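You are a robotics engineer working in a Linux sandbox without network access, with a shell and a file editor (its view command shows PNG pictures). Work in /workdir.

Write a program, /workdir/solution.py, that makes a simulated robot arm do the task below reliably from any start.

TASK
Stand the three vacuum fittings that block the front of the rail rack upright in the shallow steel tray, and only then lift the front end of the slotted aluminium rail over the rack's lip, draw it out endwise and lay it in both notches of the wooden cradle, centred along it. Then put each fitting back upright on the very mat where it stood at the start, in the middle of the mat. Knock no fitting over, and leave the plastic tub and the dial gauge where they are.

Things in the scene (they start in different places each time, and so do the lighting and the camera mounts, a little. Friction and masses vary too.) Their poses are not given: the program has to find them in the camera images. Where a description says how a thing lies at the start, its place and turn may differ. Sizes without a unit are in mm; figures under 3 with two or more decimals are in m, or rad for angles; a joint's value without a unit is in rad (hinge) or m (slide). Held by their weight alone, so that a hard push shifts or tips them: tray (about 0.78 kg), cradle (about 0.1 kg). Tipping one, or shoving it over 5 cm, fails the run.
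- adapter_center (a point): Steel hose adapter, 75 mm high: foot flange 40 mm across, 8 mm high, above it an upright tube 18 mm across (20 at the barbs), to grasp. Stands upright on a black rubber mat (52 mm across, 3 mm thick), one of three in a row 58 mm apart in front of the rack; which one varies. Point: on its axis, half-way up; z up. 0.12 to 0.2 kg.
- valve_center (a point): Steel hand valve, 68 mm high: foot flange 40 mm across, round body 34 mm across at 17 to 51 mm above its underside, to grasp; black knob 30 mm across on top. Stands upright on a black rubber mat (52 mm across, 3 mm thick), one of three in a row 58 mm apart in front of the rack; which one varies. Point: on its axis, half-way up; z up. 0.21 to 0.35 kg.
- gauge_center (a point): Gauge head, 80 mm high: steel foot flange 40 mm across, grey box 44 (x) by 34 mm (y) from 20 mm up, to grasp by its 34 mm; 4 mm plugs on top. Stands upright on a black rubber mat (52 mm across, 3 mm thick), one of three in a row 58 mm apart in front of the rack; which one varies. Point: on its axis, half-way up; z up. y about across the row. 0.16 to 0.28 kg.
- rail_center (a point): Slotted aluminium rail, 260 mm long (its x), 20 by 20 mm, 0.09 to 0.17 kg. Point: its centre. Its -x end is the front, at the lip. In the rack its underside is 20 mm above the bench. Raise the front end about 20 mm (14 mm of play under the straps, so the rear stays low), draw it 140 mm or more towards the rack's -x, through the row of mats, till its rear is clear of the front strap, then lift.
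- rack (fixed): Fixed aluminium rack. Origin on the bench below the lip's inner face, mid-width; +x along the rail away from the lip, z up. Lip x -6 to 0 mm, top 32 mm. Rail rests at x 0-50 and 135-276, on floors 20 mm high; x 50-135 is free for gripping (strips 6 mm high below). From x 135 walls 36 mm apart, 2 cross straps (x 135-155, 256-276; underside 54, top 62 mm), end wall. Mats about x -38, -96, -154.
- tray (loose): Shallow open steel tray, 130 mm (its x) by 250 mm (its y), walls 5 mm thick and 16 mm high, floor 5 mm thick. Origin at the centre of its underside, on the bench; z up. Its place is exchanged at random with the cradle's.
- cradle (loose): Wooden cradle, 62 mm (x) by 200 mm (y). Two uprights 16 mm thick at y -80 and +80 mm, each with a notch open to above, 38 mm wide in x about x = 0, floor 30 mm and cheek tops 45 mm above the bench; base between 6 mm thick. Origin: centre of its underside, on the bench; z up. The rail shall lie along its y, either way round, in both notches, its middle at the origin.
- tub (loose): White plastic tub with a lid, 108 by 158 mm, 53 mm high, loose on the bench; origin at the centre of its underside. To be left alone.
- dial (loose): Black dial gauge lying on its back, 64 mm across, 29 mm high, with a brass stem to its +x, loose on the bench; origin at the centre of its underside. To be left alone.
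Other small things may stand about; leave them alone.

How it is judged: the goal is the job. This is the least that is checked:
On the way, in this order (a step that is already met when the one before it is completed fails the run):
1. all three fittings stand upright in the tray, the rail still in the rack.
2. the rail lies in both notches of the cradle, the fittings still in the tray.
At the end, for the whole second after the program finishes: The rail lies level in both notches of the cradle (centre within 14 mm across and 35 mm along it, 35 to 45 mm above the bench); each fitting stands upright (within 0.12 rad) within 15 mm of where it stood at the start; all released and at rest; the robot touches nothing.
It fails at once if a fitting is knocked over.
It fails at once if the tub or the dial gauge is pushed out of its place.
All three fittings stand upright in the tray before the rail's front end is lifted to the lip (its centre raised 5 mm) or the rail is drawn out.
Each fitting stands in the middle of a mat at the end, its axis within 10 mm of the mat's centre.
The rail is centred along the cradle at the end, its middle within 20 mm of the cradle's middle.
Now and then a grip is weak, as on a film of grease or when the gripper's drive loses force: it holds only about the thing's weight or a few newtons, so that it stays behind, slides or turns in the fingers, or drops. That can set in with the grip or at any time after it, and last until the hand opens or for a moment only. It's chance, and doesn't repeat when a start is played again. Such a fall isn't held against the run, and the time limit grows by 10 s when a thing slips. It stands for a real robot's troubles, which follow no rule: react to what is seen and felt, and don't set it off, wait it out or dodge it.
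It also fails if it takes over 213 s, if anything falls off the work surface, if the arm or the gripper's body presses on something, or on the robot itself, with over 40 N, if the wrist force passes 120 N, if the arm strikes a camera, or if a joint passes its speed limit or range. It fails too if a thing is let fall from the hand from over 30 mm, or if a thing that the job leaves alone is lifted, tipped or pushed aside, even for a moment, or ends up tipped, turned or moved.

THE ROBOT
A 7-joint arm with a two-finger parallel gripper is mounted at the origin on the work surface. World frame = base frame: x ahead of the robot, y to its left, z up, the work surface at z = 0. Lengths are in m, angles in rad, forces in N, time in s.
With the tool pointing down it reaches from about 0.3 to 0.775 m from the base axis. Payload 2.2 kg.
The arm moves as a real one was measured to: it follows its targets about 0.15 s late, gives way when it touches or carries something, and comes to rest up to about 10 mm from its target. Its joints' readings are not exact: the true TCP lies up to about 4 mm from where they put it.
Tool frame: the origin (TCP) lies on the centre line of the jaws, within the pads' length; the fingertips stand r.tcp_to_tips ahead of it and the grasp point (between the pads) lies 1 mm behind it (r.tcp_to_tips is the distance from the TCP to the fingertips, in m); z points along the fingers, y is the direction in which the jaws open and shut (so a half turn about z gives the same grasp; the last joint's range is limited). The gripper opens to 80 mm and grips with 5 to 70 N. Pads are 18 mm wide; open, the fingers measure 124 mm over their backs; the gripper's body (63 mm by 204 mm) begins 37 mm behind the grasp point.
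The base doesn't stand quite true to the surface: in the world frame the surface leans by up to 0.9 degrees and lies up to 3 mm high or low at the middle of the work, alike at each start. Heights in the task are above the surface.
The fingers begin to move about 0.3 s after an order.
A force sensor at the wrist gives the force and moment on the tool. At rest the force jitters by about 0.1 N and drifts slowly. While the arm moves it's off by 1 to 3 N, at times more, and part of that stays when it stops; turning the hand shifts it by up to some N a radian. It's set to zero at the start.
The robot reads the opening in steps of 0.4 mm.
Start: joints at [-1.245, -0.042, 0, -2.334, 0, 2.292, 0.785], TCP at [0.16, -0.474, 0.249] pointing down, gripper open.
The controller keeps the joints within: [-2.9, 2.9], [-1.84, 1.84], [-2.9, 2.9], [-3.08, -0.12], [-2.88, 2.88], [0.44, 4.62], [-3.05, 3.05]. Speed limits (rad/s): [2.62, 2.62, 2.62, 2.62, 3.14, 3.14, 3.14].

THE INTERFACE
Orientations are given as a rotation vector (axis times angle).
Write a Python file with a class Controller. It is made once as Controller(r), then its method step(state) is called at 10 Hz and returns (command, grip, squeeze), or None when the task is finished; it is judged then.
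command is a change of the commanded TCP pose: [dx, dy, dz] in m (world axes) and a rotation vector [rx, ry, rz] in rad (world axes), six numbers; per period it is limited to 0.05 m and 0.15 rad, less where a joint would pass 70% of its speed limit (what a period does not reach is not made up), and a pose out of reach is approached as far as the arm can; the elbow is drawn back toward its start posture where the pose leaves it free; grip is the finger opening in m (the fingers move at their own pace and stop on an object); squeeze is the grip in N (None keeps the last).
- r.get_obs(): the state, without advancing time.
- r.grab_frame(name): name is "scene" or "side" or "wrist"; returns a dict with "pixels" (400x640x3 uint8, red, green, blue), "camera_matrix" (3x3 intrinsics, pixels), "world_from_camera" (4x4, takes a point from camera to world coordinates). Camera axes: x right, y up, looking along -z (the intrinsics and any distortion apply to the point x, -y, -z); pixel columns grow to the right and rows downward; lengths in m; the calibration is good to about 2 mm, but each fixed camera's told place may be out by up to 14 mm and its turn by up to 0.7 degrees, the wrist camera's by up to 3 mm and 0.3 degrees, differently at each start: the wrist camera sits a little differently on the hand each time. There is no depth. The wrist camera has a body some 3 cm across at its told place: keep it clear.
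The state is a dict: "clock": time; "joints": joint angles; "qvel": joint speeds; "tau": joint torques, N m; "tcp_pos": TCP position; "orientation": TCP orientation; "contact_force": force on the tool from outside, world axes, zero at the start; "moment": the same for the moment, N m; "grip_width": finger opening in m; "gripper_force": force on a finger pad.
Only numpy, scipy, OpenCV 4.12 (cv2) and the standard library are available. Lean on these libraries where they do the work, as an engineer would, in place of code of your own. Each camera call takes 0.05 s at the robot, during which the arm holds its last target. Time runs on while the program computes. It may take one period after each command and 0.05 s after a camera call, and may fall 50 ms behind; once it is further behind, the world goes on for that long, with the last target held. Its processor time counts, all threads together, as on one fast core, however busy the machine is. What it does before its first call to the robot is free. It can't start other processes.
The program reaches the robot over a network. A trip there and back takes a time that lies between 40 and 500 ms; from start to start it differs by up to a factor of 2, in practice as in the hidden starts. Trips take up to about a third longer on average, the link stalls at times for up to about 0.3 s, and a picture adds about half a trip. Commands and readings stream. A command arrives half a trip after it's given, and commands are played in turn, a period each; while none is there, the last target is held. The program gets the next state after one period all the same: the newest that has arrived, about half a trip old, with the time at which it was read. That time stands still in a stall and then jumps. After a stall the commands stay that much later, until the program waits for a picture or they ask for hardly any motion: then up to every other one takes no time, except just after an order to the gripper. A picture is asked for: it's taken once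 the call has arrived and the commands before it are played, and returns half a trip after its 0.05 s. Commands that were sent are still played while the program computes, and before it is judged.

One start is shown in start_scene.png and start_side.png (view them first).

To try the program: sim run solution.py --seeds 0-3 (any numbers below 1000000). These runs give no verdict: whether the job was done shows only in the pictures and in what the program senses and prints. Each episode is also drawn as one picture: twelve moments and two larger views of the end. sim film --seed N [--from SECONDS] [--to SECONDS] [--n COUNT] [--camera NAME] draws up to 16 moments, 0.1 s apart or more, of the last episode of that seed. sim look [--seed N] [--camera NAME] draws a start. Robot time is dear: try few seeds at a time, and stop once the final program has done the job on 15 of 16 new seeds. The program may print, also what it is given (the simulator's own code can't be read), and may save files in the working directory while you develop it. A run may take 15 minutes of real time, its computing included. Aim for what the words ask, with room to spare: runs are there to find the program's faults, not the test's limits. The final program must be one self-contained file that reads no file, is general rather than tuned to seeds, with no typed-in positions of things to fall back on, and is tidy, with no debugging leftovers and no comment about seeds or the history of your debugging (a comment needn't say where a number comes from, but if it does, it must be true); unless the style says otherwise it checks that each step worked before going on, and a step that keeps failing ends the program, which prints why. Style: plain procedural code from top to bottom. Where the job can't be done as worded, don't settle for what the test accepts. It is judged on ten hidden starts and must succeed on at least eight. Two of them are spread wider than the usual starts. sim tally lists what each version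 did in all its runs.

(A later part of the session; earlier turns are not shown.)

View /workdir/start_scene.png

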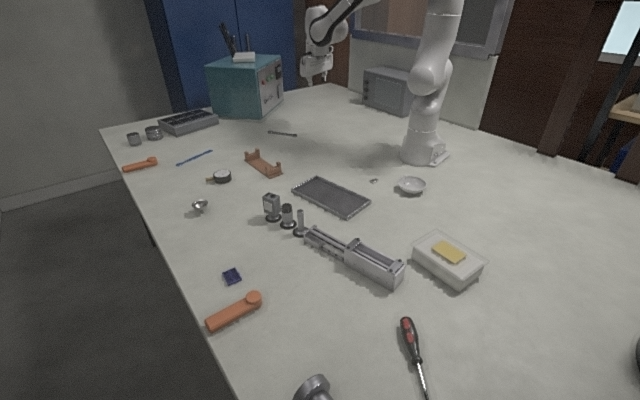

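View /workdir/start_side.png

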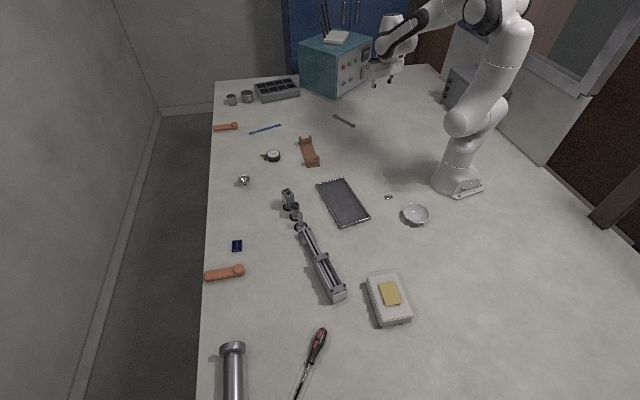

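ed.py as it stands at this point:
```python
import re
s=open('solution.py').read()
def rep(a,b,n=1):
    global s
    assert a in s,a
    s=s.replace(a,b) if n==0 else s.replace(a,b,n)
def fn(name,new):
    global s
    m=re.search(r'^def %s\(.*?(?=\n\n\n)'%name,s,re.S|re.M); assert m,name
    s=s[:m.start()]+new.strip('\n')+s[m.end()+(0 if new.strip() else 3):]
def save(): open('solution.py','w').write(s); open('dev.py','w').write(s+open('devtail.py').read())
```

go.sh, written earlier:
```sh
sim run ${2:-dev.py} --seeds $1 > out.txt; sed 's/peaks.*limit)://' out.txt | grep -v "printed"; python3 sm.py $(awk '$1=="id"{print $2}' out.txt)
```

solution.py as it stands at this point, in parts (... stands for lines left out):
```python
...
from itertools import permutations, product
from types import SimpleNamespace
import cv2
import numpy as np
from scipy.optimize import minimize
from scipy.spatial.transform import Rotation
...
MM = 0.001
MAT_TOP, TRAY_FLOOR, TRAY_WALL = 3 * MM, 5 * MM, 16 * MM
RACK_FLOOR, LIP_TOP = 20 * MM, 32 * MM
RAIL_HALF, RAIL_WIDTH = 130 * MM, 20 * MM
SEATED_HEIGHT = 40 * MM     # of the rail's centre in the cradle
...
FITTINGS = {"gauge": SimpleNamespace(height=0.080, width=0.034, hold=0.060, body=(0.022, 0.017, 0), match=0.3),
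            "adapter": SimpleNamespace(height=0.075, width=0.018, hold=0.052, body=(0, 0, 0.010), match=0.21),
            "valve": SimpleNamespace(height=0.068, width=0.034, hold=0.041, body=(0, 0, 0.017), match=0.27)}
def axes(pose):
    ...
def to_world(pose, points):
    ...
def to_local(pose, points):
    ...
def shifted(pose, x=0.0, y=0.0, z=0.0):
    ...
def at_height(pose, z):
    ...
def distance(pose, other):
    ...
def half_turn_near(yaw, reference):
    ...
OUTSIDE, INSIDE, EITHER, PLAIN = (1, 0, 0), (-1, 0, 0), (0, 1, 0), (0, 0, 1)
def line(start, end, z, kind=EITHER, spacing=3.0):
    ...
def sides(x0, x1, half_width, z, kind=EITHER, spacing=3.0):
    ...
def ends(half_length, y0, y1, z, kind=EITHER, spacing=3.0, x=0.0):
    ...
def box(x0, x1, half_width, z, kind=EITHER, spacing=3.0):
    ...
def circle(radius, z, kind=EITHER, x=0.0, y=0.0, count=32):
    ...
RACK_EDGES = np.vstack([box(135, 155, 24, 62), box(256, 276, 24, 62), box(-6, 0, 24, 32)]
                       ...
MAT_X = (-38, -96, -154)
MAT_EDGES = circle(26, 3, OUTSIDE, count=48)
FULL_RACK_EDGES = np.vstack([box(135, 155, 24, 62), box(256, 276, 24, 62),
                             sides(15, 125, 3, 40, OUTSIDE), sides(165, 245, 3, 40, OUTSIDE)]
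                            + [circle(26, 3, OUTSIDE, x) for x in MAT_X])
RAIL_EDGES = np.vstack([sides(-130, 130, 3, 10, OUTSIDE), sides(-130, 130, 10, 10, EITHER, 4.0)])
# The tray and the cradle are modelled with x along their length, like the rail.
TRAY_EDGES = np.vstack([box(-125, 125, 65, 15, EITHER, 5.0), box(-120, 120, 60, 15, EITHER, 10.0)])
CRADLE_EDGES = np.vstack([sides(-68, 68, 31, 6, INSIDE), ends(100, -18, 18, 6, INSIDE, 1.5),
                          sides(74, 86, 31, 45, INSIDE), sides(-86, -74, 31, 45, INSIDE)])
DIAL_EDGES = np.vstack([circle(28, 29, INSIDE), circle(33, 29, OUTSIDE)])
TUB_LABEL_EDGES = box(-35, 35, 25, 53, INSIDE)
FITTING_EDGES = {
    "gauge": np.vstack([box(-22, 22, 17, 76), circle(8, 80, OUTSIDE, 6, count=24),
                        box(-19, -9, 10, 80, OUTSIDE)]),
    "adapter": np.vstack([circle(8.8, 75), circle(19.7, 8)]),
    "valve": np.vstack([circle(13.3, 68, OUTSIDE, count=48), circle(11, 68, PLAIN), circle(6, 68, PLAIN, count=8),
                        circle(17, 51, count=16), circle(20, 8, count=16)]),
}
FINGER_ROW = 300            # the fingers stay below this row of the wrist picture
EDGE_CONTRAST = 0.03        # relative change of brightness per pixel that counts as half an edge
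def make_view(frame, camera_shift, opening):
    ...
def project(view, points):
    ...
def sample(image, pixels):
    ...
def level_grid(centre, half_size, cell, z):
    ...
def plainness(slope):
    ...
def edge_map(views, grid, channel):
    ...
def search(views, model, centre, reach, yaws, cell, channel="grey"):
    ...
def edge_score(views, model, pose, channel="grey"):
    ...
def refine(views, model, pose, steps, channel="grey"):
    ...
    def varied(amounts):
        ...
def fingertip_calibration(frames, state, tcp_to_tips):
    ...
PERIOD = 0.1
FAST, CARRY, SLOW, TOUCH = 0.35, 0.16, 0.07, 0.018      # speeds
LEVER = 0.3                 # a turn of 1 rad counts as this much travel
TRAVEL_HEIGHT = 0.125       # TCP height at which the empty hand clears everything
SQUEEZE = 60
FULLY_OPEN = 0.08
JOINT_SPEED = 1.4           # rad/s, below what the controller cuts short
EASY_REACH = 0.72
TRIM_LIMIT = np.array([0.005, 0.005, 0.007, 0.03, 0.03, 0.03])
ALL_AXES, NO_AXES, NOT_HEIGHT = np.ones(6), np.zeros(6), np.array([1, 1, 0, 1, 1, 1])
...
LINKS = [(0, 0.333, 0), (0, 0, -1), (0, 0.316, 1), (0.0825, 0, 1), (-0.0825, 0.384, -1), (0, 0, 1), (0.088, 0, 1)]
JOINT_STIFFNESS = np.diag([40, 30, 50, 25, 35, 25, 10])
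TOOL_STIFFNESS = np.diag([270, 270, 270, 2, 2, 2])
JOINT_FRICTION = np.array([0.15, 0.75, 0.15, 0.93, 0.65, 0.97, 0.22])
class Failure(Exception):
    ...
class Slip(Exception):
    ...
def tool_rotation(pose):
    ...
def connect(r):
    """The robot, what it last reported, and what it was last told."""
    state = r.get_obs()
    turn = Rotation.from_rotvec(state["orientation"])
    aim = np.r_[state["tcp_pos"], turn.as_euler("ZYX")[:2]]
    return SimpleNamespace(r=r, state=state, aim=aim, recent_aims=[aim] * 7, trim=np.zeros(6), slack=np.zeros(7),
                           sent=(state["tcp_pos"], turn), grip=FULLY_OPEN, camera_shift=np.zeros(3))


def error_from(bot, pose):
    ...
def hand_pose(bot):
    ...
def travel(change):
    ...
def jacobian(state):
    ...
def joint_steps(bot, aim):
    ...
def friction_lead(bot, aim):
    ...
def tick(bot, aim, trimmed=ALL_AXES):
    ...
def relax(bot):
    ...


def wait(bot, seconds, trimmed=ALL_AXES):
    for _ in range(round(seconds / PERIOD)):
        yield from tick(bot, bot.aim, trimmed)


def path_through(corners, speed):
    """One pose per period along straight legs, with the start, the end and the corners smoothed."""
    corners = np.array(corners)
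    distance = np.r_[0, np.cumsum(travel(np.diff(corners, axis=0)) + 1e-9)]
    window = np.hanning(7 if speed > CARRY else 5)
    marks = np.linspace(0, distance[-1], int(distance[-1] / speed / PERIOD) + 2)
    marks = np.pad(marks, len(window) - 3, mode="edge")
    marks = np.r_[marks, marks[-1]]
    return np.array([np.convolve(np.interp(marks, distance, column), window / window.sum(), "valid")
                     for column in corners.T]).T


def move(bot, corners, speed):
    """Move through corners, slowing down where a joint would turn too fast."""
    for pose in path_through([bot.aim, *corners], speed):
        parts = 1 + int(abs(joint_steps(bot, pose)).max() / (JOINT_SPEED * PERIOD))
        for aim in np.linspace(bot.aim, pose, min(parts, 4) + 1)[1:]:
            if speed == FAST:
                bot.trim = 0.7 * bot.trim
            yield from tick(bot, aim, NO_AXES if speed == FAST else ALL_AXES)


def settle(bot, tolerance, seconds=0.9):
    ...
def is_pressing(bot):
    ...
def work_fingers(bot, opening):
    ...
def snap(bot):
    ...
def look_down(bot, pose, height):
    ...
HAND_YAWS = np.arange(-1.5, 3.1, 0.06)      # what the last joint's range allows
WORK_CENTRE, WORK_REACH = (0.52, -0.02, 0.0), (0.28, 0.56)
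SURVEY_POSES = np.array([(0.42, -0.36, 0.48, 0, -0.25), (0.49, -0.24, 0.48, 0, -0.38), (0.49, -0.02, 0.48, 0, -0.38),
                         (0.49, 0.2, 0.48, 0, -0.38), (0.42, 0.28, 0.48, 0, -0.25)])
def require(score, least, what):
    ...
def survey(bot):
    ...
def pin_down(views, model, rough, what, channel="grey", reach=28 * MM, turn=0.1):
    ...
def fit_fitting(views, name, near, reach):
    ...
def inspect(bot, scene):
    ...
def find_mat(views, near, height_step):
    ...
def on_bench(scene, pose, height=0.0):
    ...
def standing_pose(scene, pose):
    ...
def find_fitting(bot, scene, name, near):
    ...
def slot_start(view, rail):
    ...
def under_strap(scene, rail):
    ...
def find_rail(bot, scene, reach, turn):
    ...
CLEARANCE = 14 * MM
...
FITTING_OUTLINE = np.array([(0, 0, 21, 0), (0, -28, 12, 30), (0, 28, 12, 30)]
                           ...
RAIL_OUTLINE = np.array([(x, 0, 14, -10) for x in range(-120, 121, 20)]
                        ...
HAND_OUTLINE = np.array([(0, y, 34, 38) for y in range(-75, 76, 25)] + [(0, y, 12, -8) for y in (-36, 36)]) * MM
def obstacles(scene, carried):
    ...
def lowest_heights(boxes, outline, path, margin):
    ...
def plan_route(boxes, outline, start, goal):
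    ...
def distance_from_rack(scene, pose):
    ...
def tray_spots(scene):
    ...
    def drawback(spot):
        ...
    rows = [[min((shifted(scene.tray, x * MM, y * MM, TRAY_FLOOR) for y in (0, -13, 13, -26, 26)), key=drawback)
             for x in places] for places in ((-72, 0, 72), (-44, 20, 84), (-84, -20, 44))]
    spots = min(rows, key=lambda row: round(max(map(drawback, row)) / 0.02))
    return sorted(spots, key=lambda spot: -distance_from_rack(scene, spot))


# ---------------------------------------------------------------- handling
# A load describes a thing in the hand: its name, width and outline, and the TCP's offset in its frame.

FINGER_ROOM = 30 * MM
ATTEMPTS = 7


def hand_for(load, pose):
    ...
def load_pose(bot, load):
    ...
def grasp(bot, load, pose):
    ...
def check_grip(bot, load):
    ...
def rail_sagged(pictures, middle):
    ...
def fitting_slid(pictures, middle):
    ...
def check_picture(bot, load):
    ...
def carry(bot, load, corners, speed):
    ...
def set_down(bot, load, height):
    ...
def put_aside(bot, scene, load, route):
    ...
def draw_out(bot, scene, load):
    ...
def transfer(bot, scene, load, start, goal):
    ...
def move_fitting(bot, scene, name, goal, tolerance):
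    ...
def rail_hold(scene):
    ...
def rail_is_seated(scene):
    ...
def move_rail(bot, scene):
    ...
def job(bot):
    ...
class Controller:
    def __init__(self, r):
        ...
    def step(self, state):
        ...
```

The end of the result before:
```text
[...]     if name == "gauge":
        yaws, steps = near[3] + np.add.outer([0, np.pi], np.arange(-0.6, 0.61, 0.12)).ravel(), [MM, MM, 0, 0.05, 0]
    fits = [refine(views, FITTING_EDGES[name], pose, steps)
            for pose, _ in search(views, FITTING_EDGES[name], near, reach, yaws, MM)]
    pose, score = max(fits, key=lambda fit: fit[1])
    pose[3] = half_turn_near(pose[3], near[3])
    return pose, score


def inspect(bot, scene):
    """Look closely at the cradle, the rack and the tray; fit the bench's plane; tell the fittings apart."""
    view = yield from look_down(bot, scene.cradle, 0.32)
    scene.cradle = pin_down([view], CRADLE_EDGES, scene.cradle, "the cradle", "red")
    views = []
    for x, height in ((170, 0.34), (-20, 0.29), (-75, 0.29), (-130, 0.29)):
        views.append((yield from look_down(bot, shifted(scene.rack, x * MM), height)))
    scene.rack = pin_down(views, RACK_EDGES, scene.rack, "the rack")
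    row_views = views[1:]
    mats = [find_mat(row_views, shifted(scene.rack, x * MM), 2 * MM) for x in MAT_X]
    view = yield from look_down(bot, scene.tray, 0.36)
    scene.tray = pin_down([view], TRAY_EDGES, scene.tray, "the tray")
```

```bash
cd /workdir; cat > e10.py <<'E'
from ed import *
rep("box(-35, 35, 25, 53","box(-37, 37, 26, 53")
fn('path_through','''
def path_through(corners, speed):
    """One pose per period along straight legs, with the start, the end and the corners smoothed."""
    corners = np.array(corners)
    covered = np.r_[0, np.cumsum(travel(np.diff(corners, axis=0)) + 1e-9)]
    window = np.hanning(7 if speed > CARRY else 5)
    marks = np.linspace(0, covered[-1], int(covered[-1] / speed / PERIOD) + 2)
    marks = np.pad(marks, (len(window) - 3, len(window) - 2), mode="edge")
    return np.array([np.convolve(np.interp(marks, covered, column), window / window.sum(), "valid")
                     for column in corners.T]).T
''')
rep("camera_shift=np.zeros(3))","camera_shift=np.zeros(3), tcp_column=None)")
rep("# A load describes a thing in the hand: its name, width and outline, and the TCP's offset in its frame.","# A load describes a thing in the hand: name, width, outline, carrying speed, the TCP's offset in its frame,\n# and from the grasp the state before closing (free) and the picture after it.")
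save()
E
python3 e10.py; sim run solution.py --seeds 100-105 | sed 's/peaks.*limit)://' | grep -v printed
```

```text
seed 100: ran (140.87 s, 6.18 s of it while the program computed)
   {'wrist_N': 8.03, 'joint_speed': 0.46}
    31.6 s, gauge: it moved in the fingers
    Done. Fittings within 2 mm of their mats' middles; rail 1 mm along and -3 mm across from the cradle's.
seed 101: ran (135.93 s, 6.1 s of it while the program computed)
   {'wrist_N': 9.25, 'joint_speed': 0.45}
    Done. Fittings within 2 mm of their mats' middles; rail 3 mm along and -1 mm across from the cradle's.
seed 102: ran (130.61 s, 6.0 s of it while the program computed)
   {'wrist_N': 6.14, 'joint_speed': 0.46}
    Done. Fittings within 2 mm of their mats' middles; rail 1 mm along and -1 mm across from the cradle's.
seed 103: ran (144.34 s, 6.03 s of it while the program computed)
   {'wrist_N': 10.25, 'joint_speed': 0.56}
    Done. Fittings within 3 mm of their mats' middles; rail 0 mm along and -1 mm across from the cradle's.
seed 104: ran (127.41 s, 6.11 s of it while the program computed)
   {'wrist_N': 12.34, 'joint_speed': 0.47}
    Done. Fittings within 2 mm of their mats' middles; rail 0 mm along and -2 mm across from the cradle's.
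seed 105: ran (131.38 s, 6.1 s of it while the program computed)
   {'wrist_N': 7.13, 'joint_speed': 0.47}
    Done. Fittings within 4 mm of their mats' middles; rail 2 mm along and -2 mm across from the cradle's.
seed 100 drawn, picture: /workdir/pics/film_38_100.png
seed 101 drawn, picture: /workdir/pics/film_38_101.png
seed 102 drawn, picture: /workdir/pics/film_38_102.png
seed 103 drawn, picture: /workdir/pics/film_38_103.png
seed 104 drawn, picture: /workdir/pics/film_38_104.png
seed 105 drawn, picture: /workdir/pics/film_38_105.png
6 run
```

```bash
cd /workdir; sim film --seed 100 --from 27.5 --to 34 --n 12 --camera wrist; python3 -c "
import cv2,numpy as np
im=[cv2.imread(f'pics/film_38_{i}.png')[675:] for i in range(100,106)]
cv2.imwrite('m.png',cv2.resize(np.vstack([np.hstack(im[i:i+2]) for i in (0,2,4)]),None,fx=.82,fy=.82,interpolation=cv2.INTER_AREA))"; cp $(ls -t pics/part* | head -1) m2.png
```

View /workdir/m.png

View /workdir/m2.png

```text
picture: /workdir/pics/part_1_100.png
```

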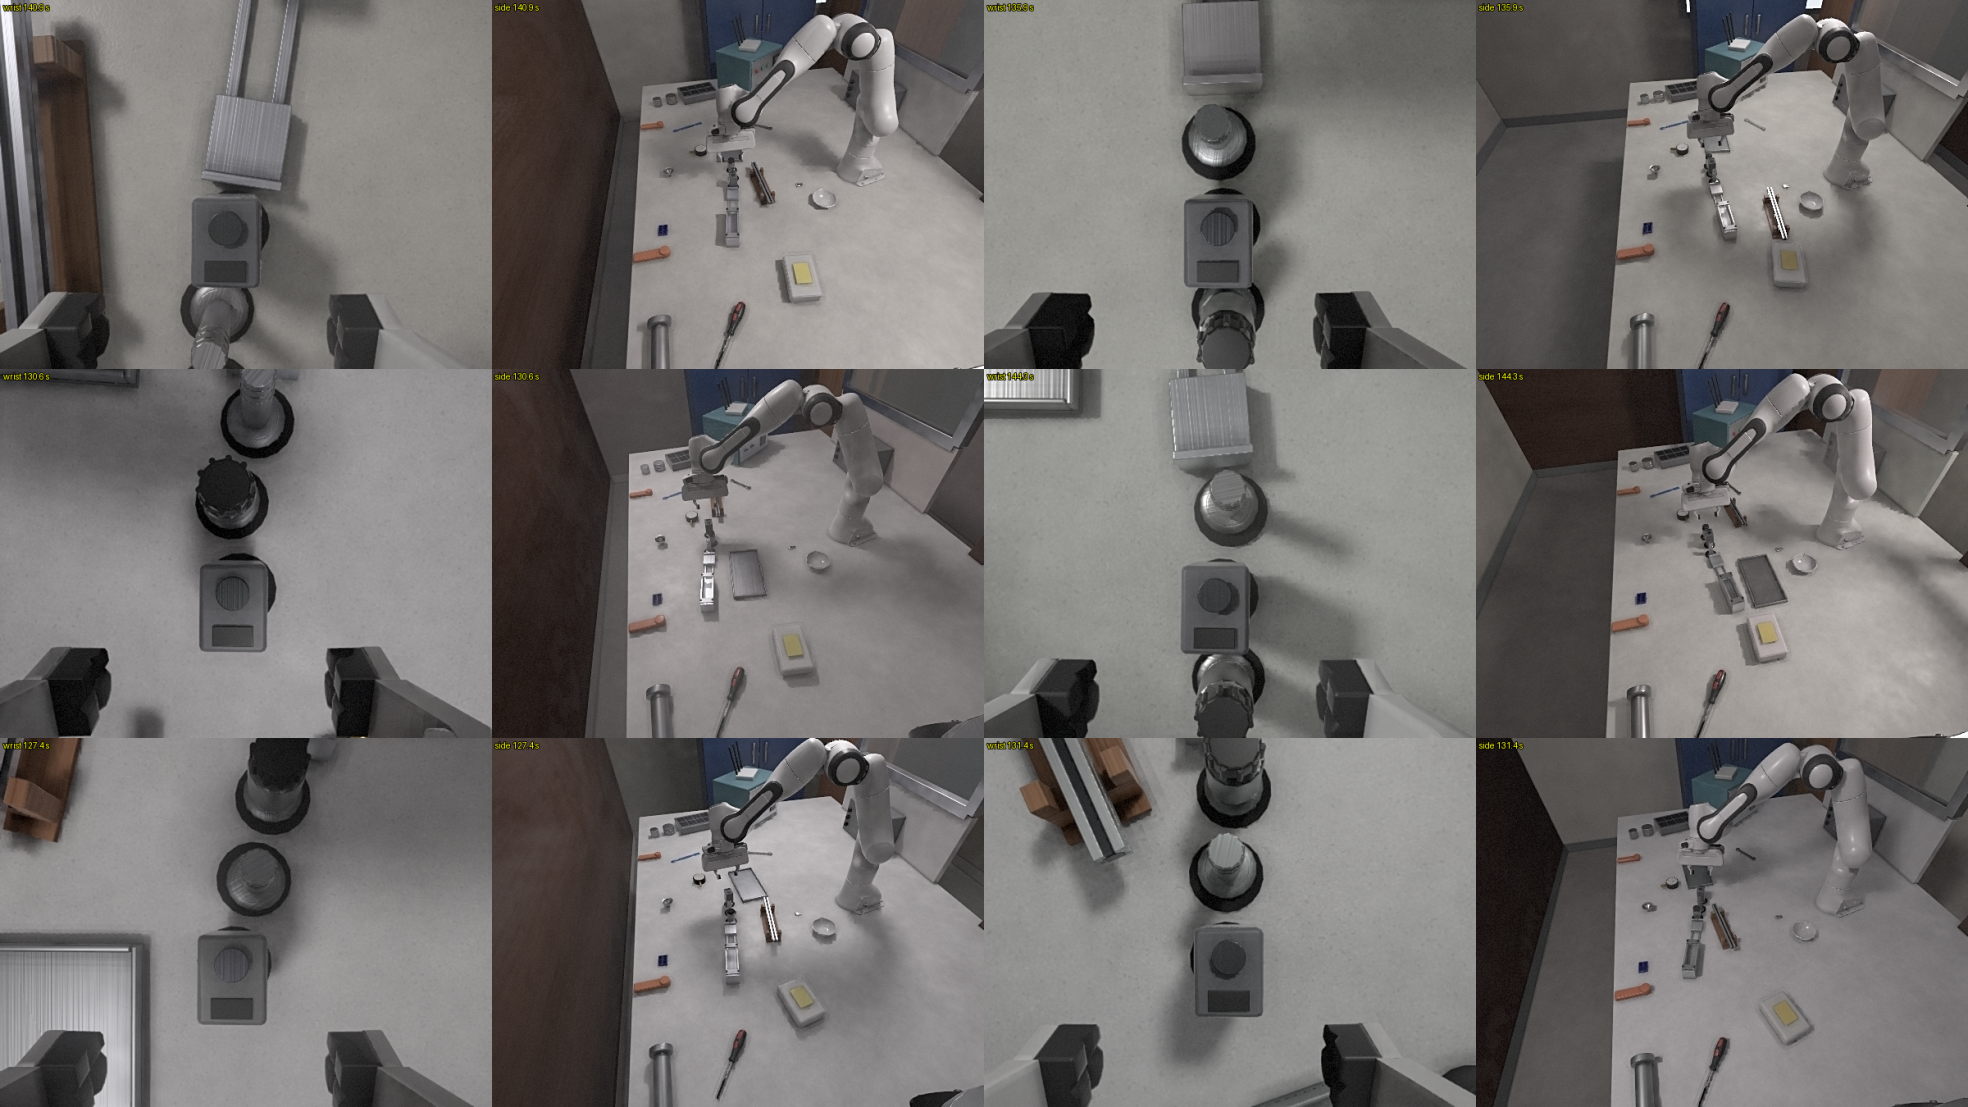

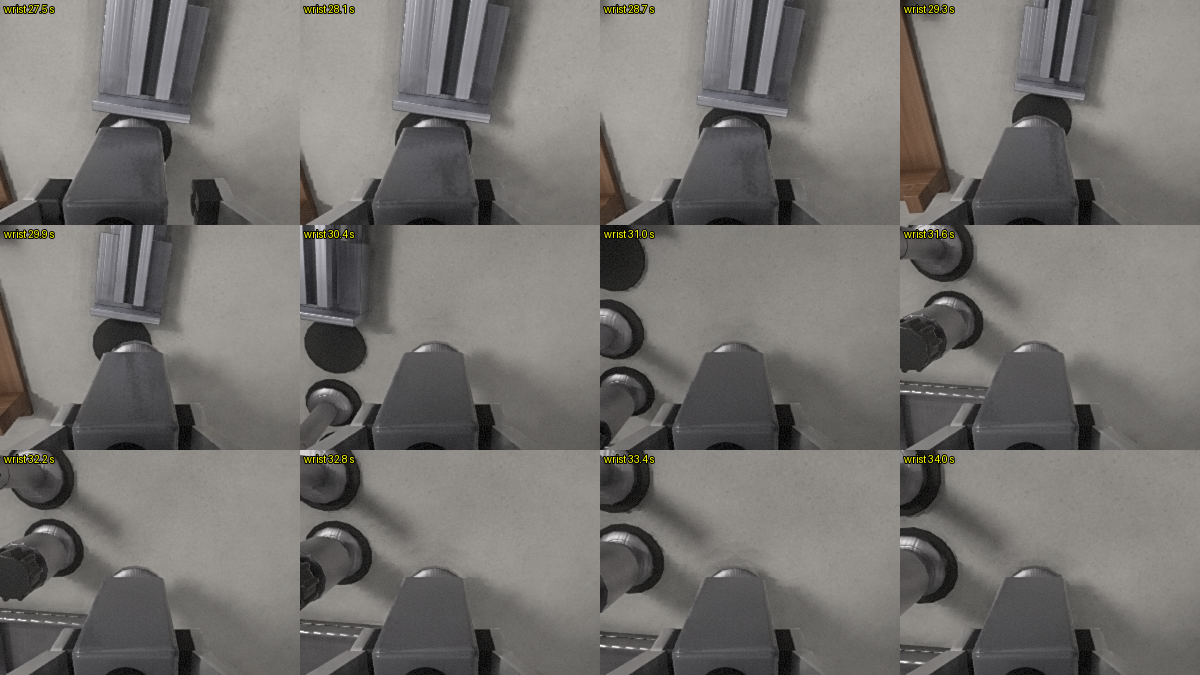

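```bash
cd /workdir; sim run solution.py --seeds 106-110 | sed 's/peaks.*limit)://' | grep -v printed
```

```text
seed 106: ran (144.98 s, 6.55 s of it while the program computed)
   {'wrist_N': 7.91, 'joint_speed': 0.51}
    69.9 s, rail: the grip is weak
    Done. Fittings within 2 mm of their mats' middles; rail -1 mm along and -0 mm across from the cradle's.
seed 107: ran (138.92 s, 5.99 s of it while the program computed)
   {'wrist_N': 10.27, 'joint_speed': 0.57}
    Done. Fittings within 2 mm of their mats' middles; rail 1 mm along and -0 mm across from the cradle's.
seed 108: ran (139.18 s, 6.02 s of it while the program computed)
   {'wrist_N': 8.55, 'joint_speed': 0.54}
    Done. Fittings within 2 mm of their mats' middles; rail 0 mm along and -0 mm across from the cradle's.
seed 109: ran (126.4 s, 6.04 s of it while the program computed)
   {'wrist_N': 7.05, 'joint_speed': 0.45}
    Done. Fittings within 1 mm of their mats' middles; rail -1 mm along and -1 mm across from the cradle's.
seed 110: ran (139.63 s, 5.7 s of it while the program computed)
   {'wrist_N': 7.04, 'joint_speed': 0.48}
    Done. Fittings within 3 mm of their mats' middles; rail 1 mm along and -1 mm across from the cradle's.
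seed 106 drawn, picture: /workdir/pics/film_43_106.png
seed 107 drawn, picture: /workdir/pics/film_43_107.png
seed 108 drawn, picture: /workdir/pics/film_43_108.png
seed 109 drawn, picture: /workdir/pics/film_43_109.png
seed 110 drawn, picture: /workdir/pics/film_43_110.png
5 run
```

```bash
cd /workdir; sim run solution.py --seeds 111-115 | sed 's/peaks.*limit)://' | grep -v printed; python3 -c "
import cv2,numpy as np,glob
im=[cv2.imread(glob.glob(f'pics/film_*_{i}.png')[0])[675:] for i in range(106,116)]
im=[np.hstack([x[:,150:450],cv2.resize(x[100:380,780:1100],(514,450),interpolation=cv2.INTER_CUBIC)]) for x in im]
cv2.imwrite('m.png',np.vstack([np.hstack(im[i:i+2]) for i in range(0,10,2)]))"
```

View /workdir/m.png

```text
seed 111: ran (152.24 s, 5.84 s of it while the program computed)
   {'wrist_N': 8.99, 'joint_speed': 0.57}
    Done. Fittings within 5 mm of their mats' middles; rail -0 mm along and -2 mm across from the cradle's.
seed 112: ran (147.75 s, 5.76 s of it while the program computed)
   {'wrist_N': 7.79, 'joint_speed': 0.47}
    Done. Fittings within 1 mm of their mats' middles; rail 2 mm along and -2 mm across from the cradle's.
seed 113: ran (137.61 s, 5.89 s of it while the program computed)
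   {'wrist_N': 9.6, 'joint_speed': 0.45}
    Done. Fittings within 2 mm of their mats' middles; rail 2 mm along and -3 mm across from the cradle's.
seed 114: ran (142.47 s, 5.99 s of it while the program computed)
   {'wrist_N': 9.88, 'joint_speed': 0.45}
    Done. Fittings within 1 mm of their mats' middles; rail 4 mm along and -2 mm across from the cradle's.
seed 115: ran (135.35 s, 5.79 s of it while the program computed)
   {'wrist_N': 6.68, 'joint_speed': 0.47}
    Done. Fittings within 2 mm of their mats' middles; rail 4 mm along and -1 mm across from the cradle's.
seed 111 drawn, picture: /workdir/pics/film_48_111.png
seed 112 drawn, picture: /workdir/pics/film_48_112.png
seed 113 drawn, picture: /workdir/pics/film_48_113.png
seed 114 drawn, picture: /workdir/pics/film_48_114.png
seed 115 drawn, picture: /workdir/pics/film_48_115.png
5 run
```

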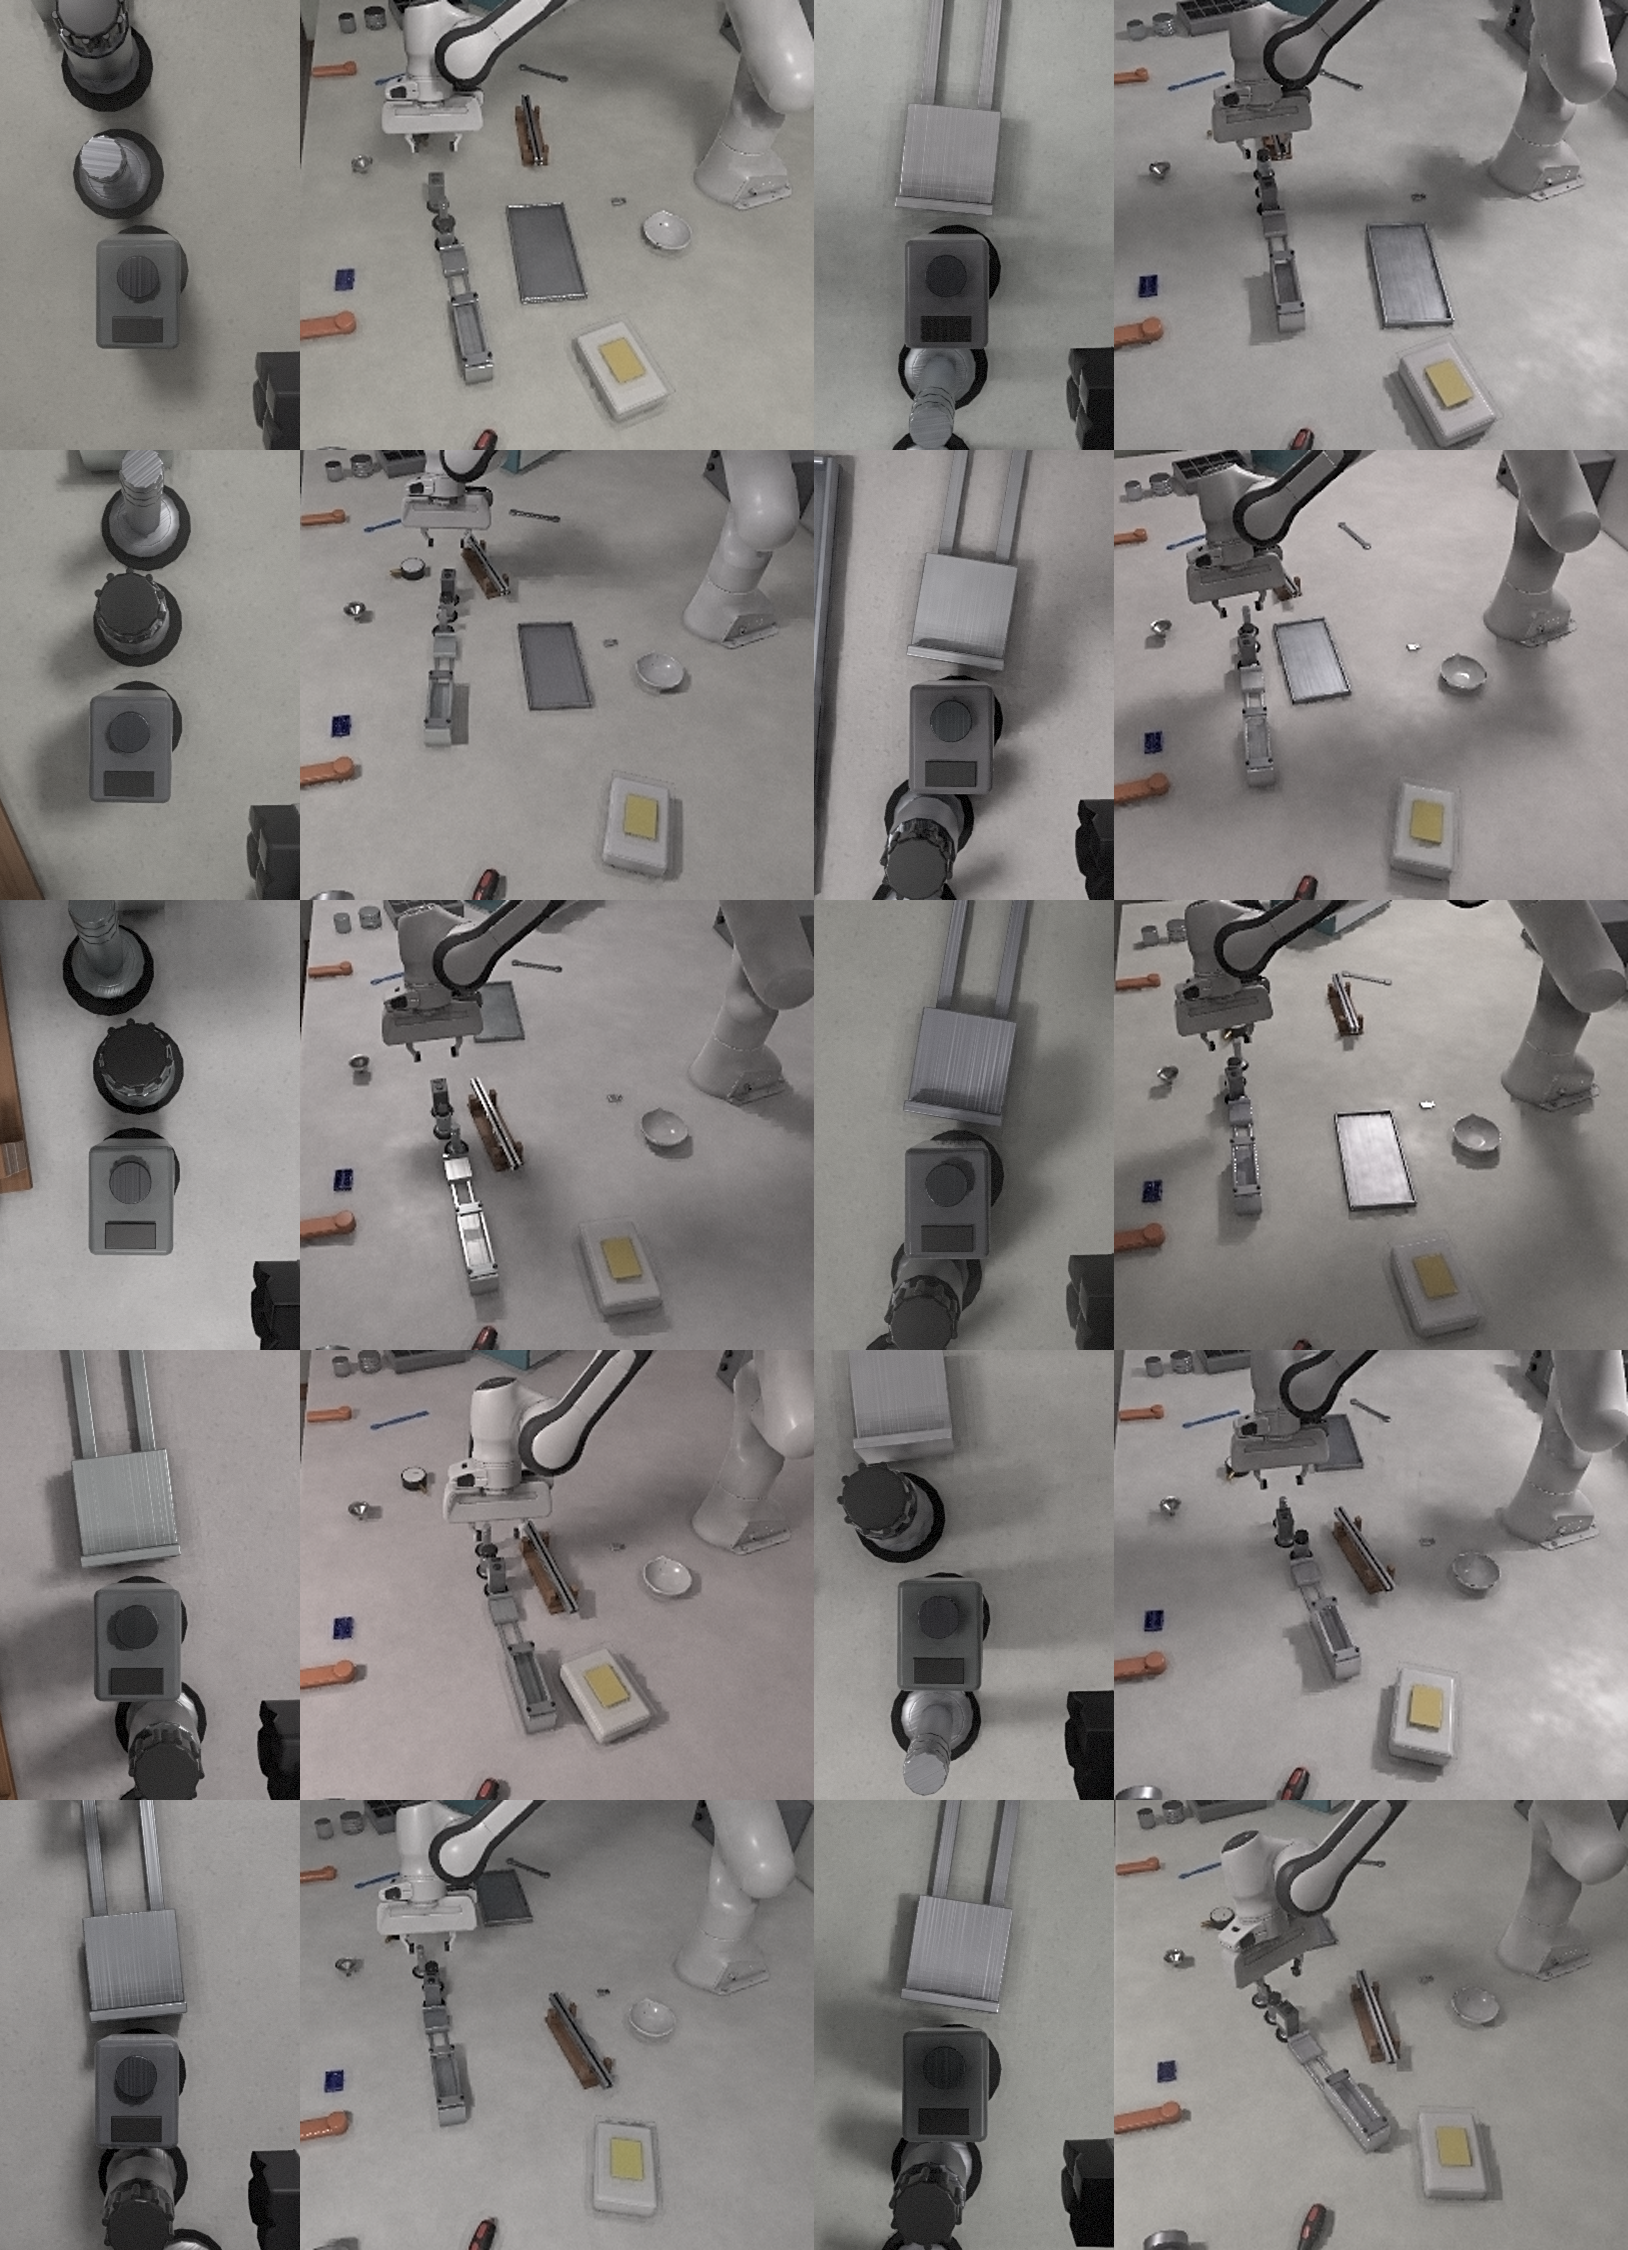

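```bash
cd /workdir; sim tally; grep -n -i "seed\|pickle\|open(\|print(" solution.py; python3 - <<'E'
import ast,re
s=open('solution.py').read();t=ast.parse(s)
names=[n.name for n in t.body if hasattr(n,'name')]+[x.id for n in t.body if isinstance(n,ast.Assign) for x in ast.walk(n.targets[0]) if isinstance(x,ast.Name)]
print('unused:',[n for n in names if len(re.findall(r'\b'+n+r'\b',s))<2],len(s.splitlines()))
E
mkdir -p scratch; for f in *.py *.txt go.sh m*.png d; do [ $f != solution.py ] && mv $f scratch/; done; rm -rf __pycache__; ls
```

```text
versions 1-1: 1 runs
version 2, probe1.py: 1 runs, on seeds 0; peak wrist force 2 N, highest fall 0 mm, largest shift of a thing to be left alone 0 mm
version 3, probe2.py: 8 runs, on seeds 1-8; peak wrist force 3 N, highest fall 0 mm, largest shift of a thing to be left alone 0 mm
version 4, dev.py: 1 runs, on seeds 0; peak wrist force 11 N, highest fall 0 mm, largest shift of a thing to be left alone 4 mm
version 5, dev.py: 3 runs, on seeds 1-3; peak wrist force 13 N, highest fall 0 mm, largest shift of a thing to be left alone 5 mm
version 6, dev.py: 5 runs, on seeds 3-7; peak wrist force 76 N, highest fall 3 mm, largest shift of a thing to be left alone 430 mm
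version 7, dev.py: 5 runs, on seeds 8-12; peak wrist force 49 N, highest fall 0 mm, largest shift of a thing to be left alone 504 mm
version 8, dev.py: 4 runs, on seeds 9,11,13-14; peak wrist force 11 N, highest fall 0 mm, largest shift of a thing to be left alone 6 mm
version 9, devi.py: 1 runs, on seeds 3; peak wrist force 8 N, highest fall 8 mm, largest shift of a thing to be left alone 173 mm
version 10, devi.py: 1 runs, on seeds 0; peak wrist force 10 N, highest fall 13 mm, largest shift of a thing to be left alone 311 mm
version 11, devi.py: 1 runs, on seeds 0; peak wrist force 10 N, highest fall 8 mm, largest shift of a thing to be left alone 6 mm
version 12, devi.py: 1 runs, on seeds 5; peak wrist force 8 N, highest fall 1 mm, largest shift of a thing to be left alone 2 mm
version 13, solution.py as it stands: 16 runs, on seeds 100-115; peak wrist force 12 N, highest fall 0 mm, largest shift of a thing to be left alone 5 mm
834:        print(f"{bot.state['clock']:.1f} s, {load.name}: {slip}")
900:    print(f"Done. Fittings within {worst / MM:.0f} mm of their mats' middles; "
914:            print("Giving up:", failure)
unused: ['Controller'] 915
pics
scratch
solution.py
start_scene.png
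start_side.png
```

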